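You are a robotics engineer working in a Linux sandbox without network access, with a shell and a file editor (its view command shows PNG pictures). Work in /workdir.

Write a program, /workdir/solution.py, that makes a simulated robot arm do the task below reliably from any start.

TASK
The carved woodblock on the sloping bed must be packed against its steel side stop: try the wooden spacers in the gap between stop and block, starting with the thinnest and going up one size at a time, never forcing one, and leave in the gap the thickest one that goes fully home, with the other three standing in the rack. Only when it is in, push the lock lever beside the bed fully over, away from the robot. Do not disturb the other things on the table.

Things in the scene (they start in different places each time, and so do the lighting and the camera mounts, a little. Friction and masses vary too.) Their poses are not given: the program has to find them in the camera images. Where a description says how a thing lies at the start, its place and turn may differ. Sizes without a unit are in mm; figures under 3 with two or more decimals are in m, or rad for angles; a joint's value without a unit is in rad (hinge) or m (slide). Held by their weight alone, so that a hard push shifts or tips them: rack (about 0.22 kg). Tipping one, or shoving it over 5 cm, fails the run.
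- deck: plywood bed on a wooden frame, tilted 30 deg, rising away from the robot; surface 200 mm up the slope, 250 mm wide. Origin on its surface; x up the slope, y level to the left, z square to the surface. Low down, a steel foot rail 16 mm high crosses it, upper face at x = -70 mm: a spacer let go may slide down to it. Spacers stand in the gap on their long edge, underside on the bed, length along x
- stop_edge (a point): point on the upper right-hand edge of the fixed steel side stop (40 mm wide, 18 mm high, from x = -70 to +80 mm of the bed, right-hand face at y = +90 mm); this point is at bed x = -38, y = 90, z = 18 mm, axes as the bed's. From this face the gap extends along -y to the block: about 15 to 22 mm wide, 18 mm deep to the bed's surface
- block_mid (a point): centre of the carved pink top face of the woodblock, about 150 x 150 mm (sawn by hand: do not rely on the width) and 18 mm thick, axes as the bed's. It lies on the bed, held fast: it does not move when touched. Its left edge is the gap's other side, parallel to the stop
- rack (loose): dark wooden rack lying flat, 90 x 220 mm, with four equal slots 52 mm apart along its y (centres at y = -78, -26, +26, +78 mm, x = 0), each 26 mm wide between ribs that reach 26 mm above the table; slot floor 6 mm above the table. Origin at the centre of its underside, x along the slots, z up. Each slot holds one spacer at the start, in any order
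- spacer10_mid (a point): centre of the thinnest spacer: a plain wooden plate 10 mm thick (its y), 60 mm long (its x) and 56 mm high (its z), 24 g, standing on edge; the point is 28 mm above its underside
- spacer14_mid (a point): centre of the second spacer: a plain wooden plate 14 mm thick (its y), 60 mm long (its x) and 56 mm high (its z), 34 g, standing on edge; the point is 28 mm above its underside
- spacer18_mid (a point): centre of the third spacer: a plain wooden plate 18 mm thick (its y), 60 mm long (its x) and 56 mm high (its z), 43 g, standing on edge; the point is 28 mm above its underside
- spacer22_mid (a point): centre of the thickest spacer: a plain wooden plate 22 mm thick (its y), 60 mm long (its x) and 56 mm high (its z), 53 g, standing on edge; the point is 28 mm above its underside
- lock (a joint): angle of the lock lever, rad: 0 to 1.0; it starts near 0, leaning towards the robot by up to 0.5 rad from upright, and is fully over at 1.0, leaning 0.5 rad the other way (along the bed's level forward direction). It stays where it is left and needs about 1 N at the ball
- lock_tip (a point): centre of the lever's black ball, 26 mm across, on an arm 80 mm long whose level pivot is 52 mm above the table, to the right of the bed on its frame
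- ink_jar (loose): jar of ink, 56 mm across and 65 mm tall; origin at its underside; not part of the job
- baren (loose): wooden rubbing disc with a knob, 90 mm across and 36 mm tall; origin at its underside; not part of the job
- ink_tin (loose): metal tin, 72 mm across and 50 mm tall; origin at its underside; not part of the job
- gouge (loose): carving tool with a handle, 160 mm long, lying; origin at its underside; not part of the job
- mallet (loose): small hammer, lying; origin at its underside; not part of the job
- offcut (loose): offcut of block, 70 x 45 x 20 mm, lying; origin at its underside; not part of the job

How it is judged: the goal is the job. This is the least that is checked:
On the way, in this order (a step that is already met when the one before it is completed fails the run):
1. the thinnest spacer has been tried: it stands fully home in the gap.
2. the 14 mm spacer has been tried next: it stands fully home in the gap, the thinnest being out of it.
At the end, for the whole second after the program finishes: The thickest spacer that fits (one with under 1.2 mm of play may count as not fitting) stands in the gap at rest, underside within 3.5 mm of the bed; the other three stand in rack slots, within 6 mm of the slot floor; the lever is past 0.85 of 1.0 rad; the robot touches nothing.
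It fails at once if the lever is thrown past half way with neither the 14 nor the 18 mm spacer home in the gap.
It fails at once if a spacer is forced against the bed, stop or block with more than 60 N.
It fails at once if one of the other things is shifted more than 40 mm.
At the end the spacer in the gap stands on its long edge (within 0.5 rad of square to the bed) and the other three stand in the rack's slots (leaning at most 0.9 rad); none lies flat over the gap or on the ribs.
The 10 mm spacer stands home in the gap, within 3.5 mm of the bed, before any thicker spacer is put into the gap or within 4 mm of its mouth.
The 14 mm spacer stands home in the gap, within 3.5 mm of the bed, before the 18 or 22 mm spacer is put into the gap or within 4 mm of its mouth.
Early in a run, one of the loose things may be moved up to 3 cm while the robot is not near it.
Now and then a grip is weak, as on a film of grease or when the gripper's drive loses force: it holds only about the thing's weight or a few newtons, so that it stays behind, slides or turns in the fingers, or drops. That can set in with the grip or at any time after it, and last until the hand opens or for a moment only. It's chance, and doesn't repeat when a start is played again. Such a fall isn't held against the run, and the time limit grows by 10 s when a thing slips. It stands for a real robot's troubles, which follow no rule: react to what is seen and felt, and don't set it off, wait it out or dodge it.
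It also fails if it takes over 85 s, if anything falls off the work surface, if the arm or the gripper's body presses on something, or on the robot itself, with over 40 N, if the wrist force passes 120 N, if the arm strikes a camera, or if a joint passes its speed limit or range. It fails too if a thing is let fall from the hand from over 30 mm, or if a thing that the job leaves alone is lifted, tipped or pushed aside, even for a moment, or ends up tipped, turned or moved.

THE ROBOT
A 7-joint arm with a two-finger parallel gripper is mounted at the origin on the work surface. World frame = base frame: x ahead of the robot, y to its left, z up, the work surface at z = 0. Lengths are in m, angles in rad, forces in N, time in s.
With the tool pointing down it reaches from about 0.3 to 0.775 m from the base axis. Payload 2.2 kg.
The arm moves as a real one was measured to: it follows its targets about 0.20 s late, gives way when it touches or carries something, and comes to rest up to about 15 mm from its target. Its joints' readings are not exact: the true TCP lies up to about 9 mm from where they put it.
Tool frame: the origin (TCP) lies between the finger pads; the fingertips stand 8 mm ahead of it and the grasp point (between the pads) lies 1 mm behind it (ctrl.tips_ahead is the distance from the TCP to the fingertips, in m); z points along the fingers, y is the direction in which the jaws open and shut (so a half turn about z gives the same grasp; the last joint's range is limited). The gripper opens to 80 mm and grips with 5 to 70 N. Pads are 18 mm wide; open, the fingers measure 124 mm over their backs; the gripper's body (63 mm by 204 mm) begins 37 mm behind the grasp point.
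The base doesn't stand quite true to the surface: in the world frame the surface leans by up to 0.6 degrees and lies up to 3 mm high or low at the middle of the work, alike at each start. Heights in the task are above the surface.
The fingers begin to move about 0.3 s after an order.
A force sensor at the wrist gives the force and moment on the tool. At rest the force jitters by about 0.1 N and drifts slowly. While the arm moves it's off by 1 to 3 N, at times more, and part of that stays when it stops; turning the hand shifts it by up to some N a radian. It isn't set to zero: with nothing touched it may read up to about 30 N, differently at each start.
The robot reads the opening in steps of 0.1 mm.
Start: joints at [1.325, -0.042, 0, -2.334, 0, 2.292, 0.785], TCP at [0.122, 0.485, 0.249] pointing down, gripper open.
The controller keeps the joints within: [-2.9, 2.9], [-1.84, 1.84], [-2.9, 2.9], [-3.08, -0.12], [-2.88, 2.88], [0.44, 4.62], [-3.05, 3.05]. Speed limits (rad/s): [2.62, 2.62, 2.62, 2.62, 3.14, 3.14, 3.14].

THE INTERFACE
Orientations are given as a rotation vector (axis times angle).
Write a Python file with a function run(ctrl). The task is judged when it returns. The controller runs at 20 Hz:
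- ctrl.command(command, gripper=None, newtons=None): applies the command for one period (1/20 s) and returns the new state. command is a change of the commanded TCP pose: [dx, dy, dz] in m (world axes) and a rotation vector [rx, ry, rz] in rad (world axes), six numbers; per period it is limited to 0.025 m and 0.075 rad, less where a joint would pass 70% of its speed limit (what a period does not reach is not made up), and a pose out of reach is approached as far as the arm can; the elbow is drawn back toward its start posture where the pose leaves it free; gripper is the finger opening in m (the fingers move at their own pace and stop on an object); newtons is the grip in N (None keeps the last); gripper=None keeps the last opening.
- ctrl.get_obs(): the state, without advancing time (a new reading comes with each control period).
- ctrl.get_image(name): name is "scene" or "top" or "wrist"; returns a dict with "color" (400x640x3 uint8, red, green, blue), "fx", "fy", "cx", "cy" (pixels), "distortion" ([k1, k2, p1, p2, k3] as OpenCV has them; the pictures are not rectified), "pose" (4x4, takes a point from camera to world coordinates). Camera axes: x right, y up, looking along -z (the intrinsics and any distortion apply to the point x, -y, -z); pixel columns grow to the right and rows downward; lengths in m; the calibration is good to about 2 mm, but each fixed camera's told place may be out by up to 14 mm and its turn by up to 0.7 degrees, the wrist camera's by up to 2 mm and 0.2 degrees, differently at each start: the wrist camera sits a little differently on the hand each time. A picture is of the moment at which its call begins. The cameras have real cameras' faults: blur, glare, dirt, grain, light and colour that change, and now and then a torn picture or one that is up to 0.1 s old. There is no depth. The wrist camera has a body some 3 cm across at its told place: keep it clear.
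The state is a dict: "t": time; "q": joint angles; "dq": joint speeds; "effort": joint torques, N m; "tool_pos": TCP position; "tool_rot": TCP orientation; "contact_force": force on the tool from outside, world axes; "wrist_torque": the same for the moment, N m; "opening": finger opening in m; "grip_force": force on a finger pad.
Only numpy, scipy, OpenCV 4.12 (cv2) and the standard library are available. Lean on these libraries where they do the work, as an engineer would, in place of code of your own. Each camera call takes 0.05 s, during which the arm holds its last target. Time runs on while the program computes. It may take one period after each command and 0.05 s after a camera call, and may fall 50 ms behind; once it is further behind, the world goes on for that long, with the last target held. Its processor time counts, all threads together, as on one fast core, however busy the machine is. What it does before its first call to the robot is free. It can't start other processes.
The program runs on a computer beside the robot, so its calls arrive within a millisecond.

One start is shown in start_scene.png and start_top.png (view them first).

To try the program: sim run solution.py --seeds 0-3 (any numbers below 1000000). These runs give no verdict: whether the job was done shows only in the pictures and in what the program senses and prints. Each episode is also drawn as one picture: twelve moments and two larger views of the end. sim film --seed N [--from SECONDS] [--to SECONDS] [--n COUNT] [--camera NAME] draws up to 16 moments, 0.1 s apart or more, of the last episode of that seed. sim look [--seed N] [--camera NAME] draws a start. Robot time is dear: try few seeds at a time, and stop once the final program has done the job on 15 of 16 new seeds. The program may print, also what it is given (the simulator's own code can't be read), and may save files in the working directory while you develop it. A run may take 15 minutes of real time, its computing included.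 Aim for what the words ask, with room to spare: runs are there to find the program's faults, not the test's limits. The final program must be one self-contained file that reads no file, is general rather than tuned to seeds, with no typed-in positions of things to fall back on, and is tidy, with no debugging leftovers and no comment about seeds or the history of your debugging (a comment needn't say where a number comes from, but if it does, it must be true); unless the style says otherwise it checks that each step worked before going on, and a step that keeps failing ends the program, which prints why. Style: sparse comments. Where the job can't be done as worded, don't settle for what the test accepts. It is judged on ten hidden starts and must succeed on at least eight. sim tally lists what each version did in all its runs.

View /workdir/start_scene.png

View /workdir/start_top.png

```bash
cd /workdir; ls -la; sim --help; sim run --help; sim look --help; nproc; python3 -V
```

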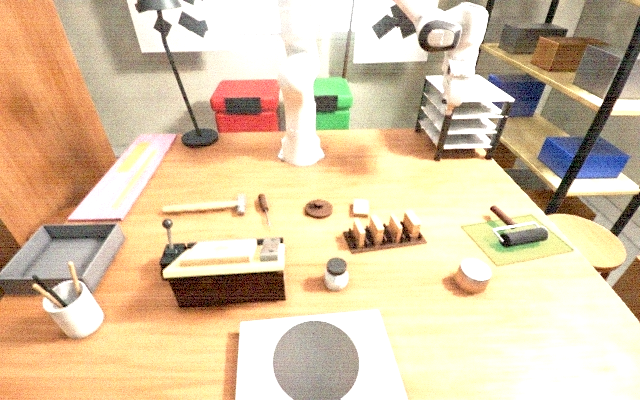

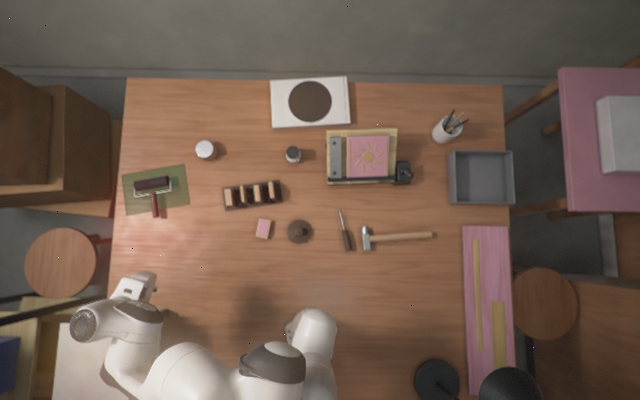

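```text
total 728
drwxr-xr-x  3 agent agent   4096 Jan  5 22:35 .
drwxr-xr-x 23 root  root    4096 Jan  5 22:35 ..
drwxr-xr-x  2 agent agent   4096 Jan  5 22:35 pics
-rw-r--r--  1 agent agent 439548 Jan  1  1970 start_scene.png
-rw-r--r--  1 agent agent 290539 Jan  1  1970 start_top.png
usage: sim [-h] {run,look,film,tally} ...

positional arguments:
  {run,look,film,tally}

options:
  -h, --help            show this help message and exit
usage: sim run [-h] [--seeds SEEDS] [--film] program

positional arguments:
  program

options:
  -h, --help     show this help message and exit
  --seeds SEEDS
  --film
usage: sim look [-h] [--seed SEED] [--camera CAMERA]

options:
  -h, --help       show this help message and exit
  --seed SEED
  --camera CAMERA
4
Python 3.13.15
```

```bash
cd /workdir; for s in 1 2 3 4 5 6 7 8; do sim look --seed $s --camera top; done; sim look --seed 1 --camera wrist; sim look --seed 1; ls pics; python3 -c "import cv2,scipy,numpy;print(cv2.__version__)"; pip list 2>/dev/null
```

```text
picture: /workdir/pics/look_1.png
picture: /workdir/pics/look_2.png
picture: /workdir/pics/look_3.png
picture: /workdir/pics/look_4.png
picture: /workdir/pics/look_5.png
picture: /workdir/pics/look_6.png
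picture: /workdir/pics/look_7.png
picture: /workdir/pics/look_8.png
picture: /workdir/pics/look_9.png
picture: /workdir/pics/look_10.png
look_1.png
look_10.png
look_2.png
look_3.png
look_4.png
look_5.png
look_6.png
look_7.png
look_8.png
look_9.png
4.12.0
```

```bash
cd /workdir; python3 -c "
import cv2,numpy as np
im=[cv2.imread(f'pics/look_{i}.png') for i in range(1,11)]
print([i.shape for i in im])
cv2.imwrite('m.png',np.vstack([np.hstack(im[i:i+2]) for i in range(0,10,2)]))"
```

View /workdir/m.png

```text
[(400, 640, 3), (400, 640, 3), (400, 640, 3), (400, 640, 3), (400, 640, 3), (400, 640, 3), (400, 640, 3), (400, 640, 3), (400, 640, 3), (400, 640, 3)]
```

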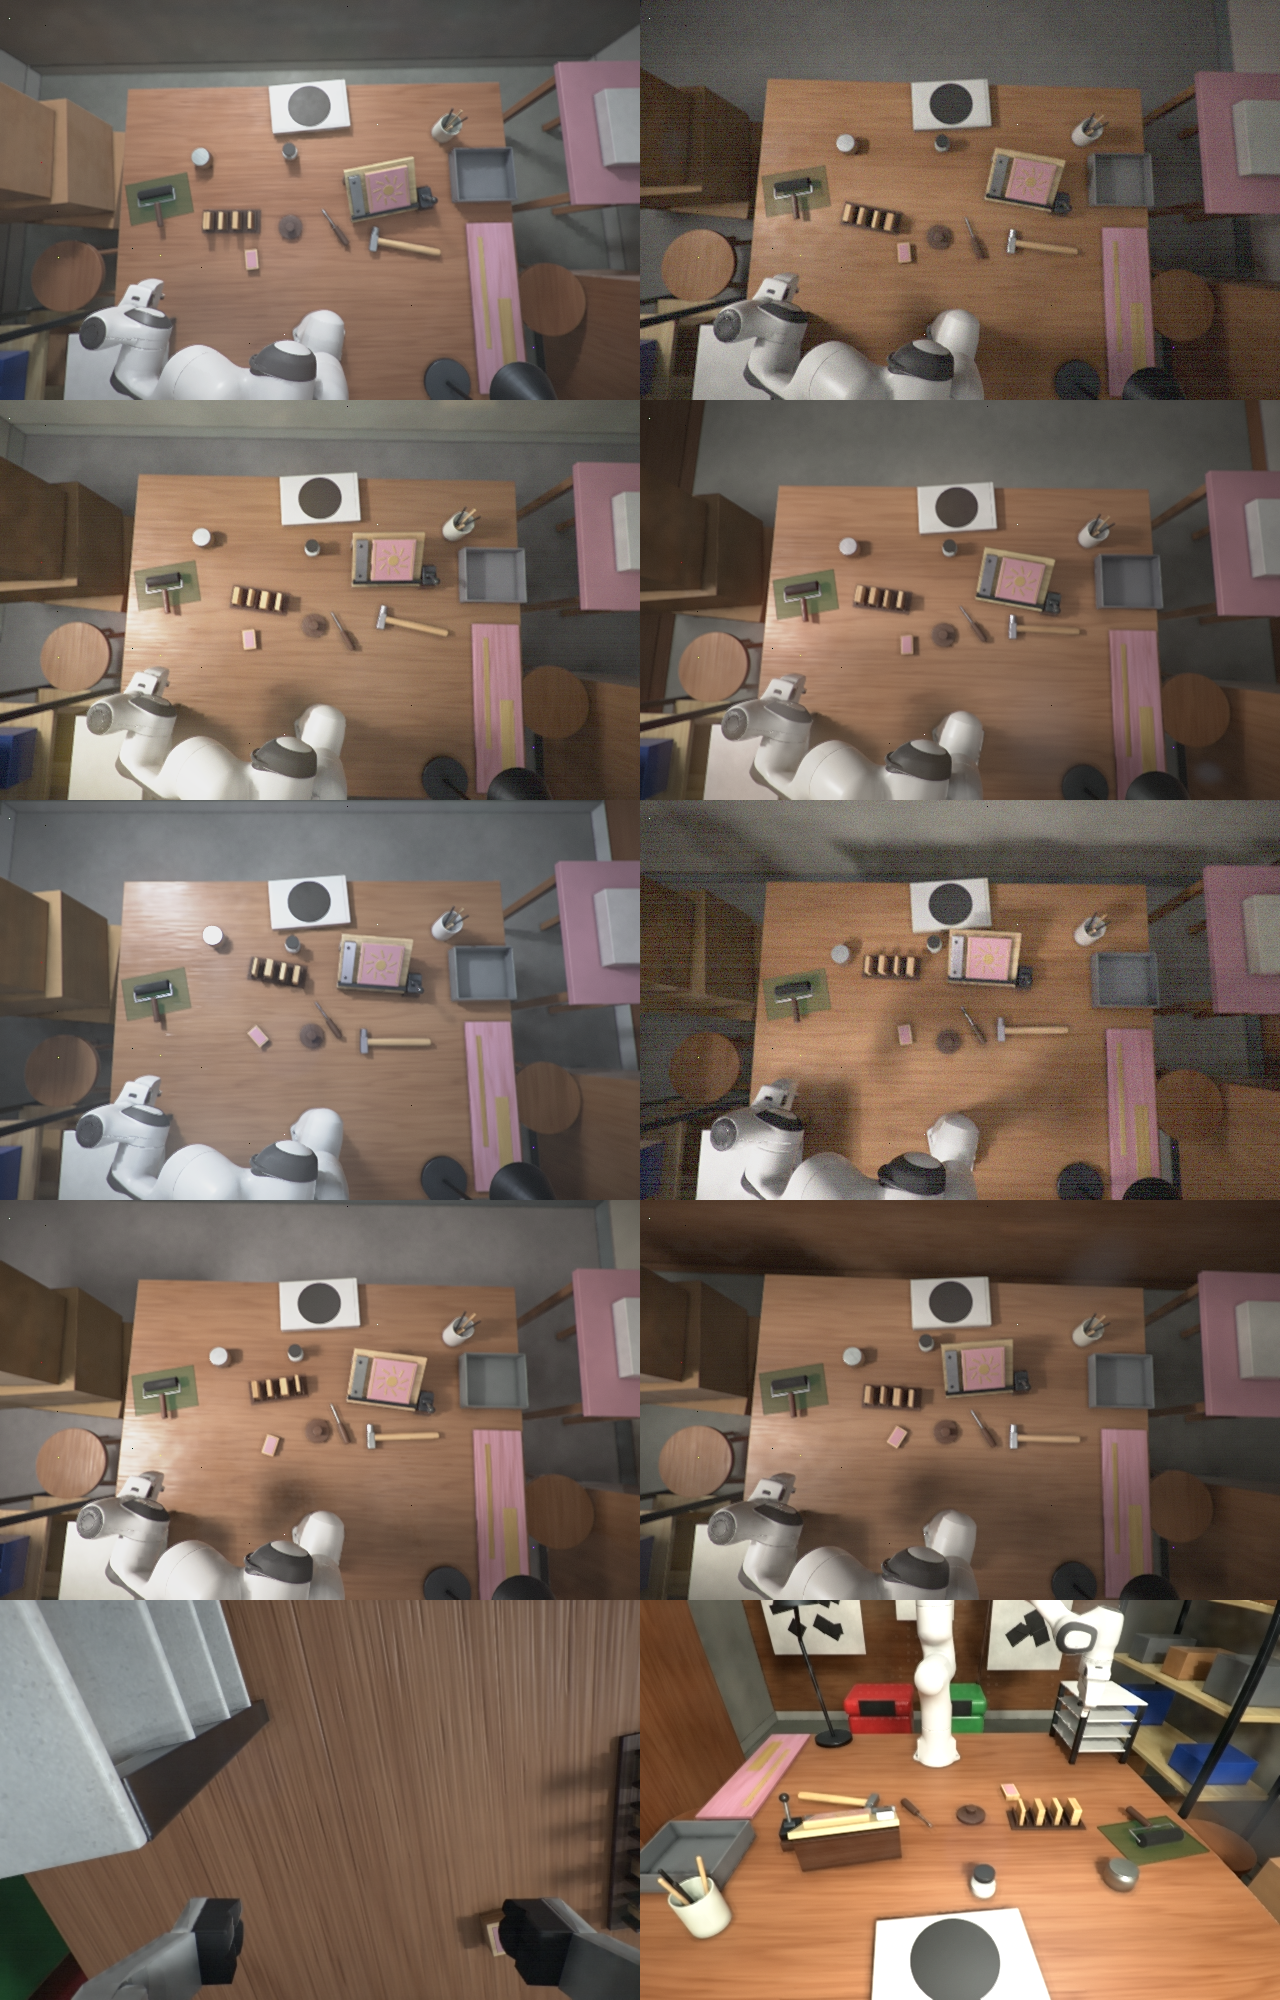

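```bash
cd /workdir; mkdir -p d; cat > p0.py <<'E'
import numpy as np,pickle,time,os
def run(ctrl):
    np.set_printoptions(precision=4,suppress=True)
    o=ctrl.get_obs();print(o, ctrl.tips_ahead)
    D={'obs':o}
    for n in ['top','scene','wrist']:
        D[n]=[ctrl.get_image(n) for _ in range(3)]
        print(n,{k:v for k,v in D[n][0].items() if k!='color'})
    pickle.dump(D,open('d/start_%.4f.pkl'%D['top'][0]['pose'][0][3],'wb'))
E
sim run p0.py --seeds 1-2; ls d
```

```text
seed 1: ran (1.75 s)
  peaks (forces smoothed over 0.04 s; joint_speed as a share of its limit): {'wrist_N': 0.06, 'joint_speed': 0.0}
  printed:
    {'t': 0.0, 'q': array([ 1.3249, -0.0424,  0.0001, -2.334 ,  0.    ,  2.2923,  0.7854]), 'dq': array([-0.0026,  0.0002,  0.0034,  0.0027,  0.0019,  0.0019,  0.0014]), 'effort': array([  0.1814, -26.6571,   0.163 ,  20.6158,   0.4752,   2.2304,
             0.007 ]), 'tool_pos': array([0.1217, 0.4851, 0.2496]), 'tool_rot': array([-2.4767, -1.9321, -0.0009]), 'contact_force': array([ 1.4468, -9.3926, -4.2386]), 'wrist_torque': array([-0.1097,  0.0205, -0.0965]), 'grip_force': 0.0, 'opening': 0.08046} 0.008
    top {'fx': 344.52222222222224, 'fy': 344.52222222222224, 'cx': 319.5, 'cy': 199.5, 'distortion': array([-0.,  0.,  0.,  0.,  0.]), 'pose': array([[-0.0197,  0.9891, -0.1456,  0.2808],
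           [-0.9998, -0.0209, -0.007 , -0.0033],
           [-0.01  ,  0.1454,  0.9893,  1.304 ],
           [ 0.    ,  0.    ,  0.    ,  1.    ]])}
    scene {'fx': 325.38, 'fy': 324.04, 'cx': 300.79, 'cy': 206.64, 'distortion': array([ 0.023, -0.038,  0.   ,  0.   ,  0.   ]), 'pose': array([[ 0.0264, -0.6011,  0.7987,  1.1719],
           [ 0.9996,  0.0059, -0.0286, -0.0224],
           [ 0.0125,  0.7992,  0.601 ,  0.6218],
           [ 0.    ,  0.    ,  0.    ,  1.    ]])}
    wrist {'fx': 352.44444444444446, 'fy': 352.44444444444446, 'cx': 319.16666666666663, 'cy': 194.38888888888889, 'distortion': array([0.0232, 0.    , 0.    , 0.    , 0.    ]), 'pose': array([[ 0.9698,  0.23  ,  0.0806,  0.1216],
           [-0.2437,  0.9153,  0.3208,  0.5574],
           [-0.    , -0.3307,  0.9437,  0.333 ],
           [ 0.    ,  0.    ,  0.    ,  1.    ]])}
seed 2: ran (1.75 s)
  peaks (forces smoothed over 0.04 s; joint_speed as a share of its limit): {'wrist_N': 0.06, 'joint_speed': 0.0}
  printed:
    {'t': 0.0, 'q': array([ 1.3249, -0.0424,  0.0001, -2.334 , -0.    ,  2.2923,  0.7854]), 'dq': array([ 0.0019,  0.0014,  0.0019, -0.0022,  0.0015,  0.0004,  0.0005]), 'effort': array([  0.1798, -26.6668,   0.1472,  20.6031,   0.4687,   2.227 ,
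            -0.0042]), 'tool_pos': array([0.1217, 0.4851, 0.2496]), 'tool_rot': array([-2.4767, -1.9321, -0.0009]), 'contact_force': array([ -0.3843,  -3.5483, -14.1127]), 'wrist_torque': array([ 0.098 ,  0.207 , -0.0558]), 'grip_force': 0.0, 'opening': 0.08046} 0.008
    top {'fx': 344.52222222222224, 'fy': 344.52222222222224, 'cx': 319.5, 'cy': 199.5, 'distortion': array([-0.,  0.,  0.,  0.,  0.]), 'pose': array([[ 0.013 ,  0.9894, -0.1447,  0.2991],
           [-0.9997,  0.0162,  0.0208,  0.0098],
           [ 0.0229,  0.1444,  0.9893,  1.3184],
           [ 0.    ,  0.    ,  0.    ,  1.    ]])}
    scene {'fx': 325.38, 'fy': 324.04, 'cx': 300.79, 'cy': 206.64, 'distortion': array([ 0.023, -0.038,  0.   ,  0.   ,  0.   ]), 'pose': array([[-0.0232, -0.6156,  0.7877,  1.1822],
           [ 0.9997, -0.0053,  0.0254,  0.0093],
           [-0.0114,  0.7881,  0.6155,  0.6458],
           [ 0.    ,  0.    ,  0.    ,  1.    ]])}
    wrist {'fx': 352.44444444444446, 'fy': 352.44444444444446, 'cx': 319.16666666666663, 'cy': 194.38888888888889, 'distortion': array([0.0232, 0.    , 0.    , 0.    , 0.    ]), 'pose': array([[ 0.9698,  0.23  ,  0.0806,  0.1216],
           [-0.2437,  0.9153,  0.3208,  0.5574],
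           [-0.    , -0.3307,  0.9437,  0.333 ],
           [ 0.    ,  0.    ,  0.    ,  1.    ]])}
2 run
start_0.2808.pkl
start_0.2991.pkl
```

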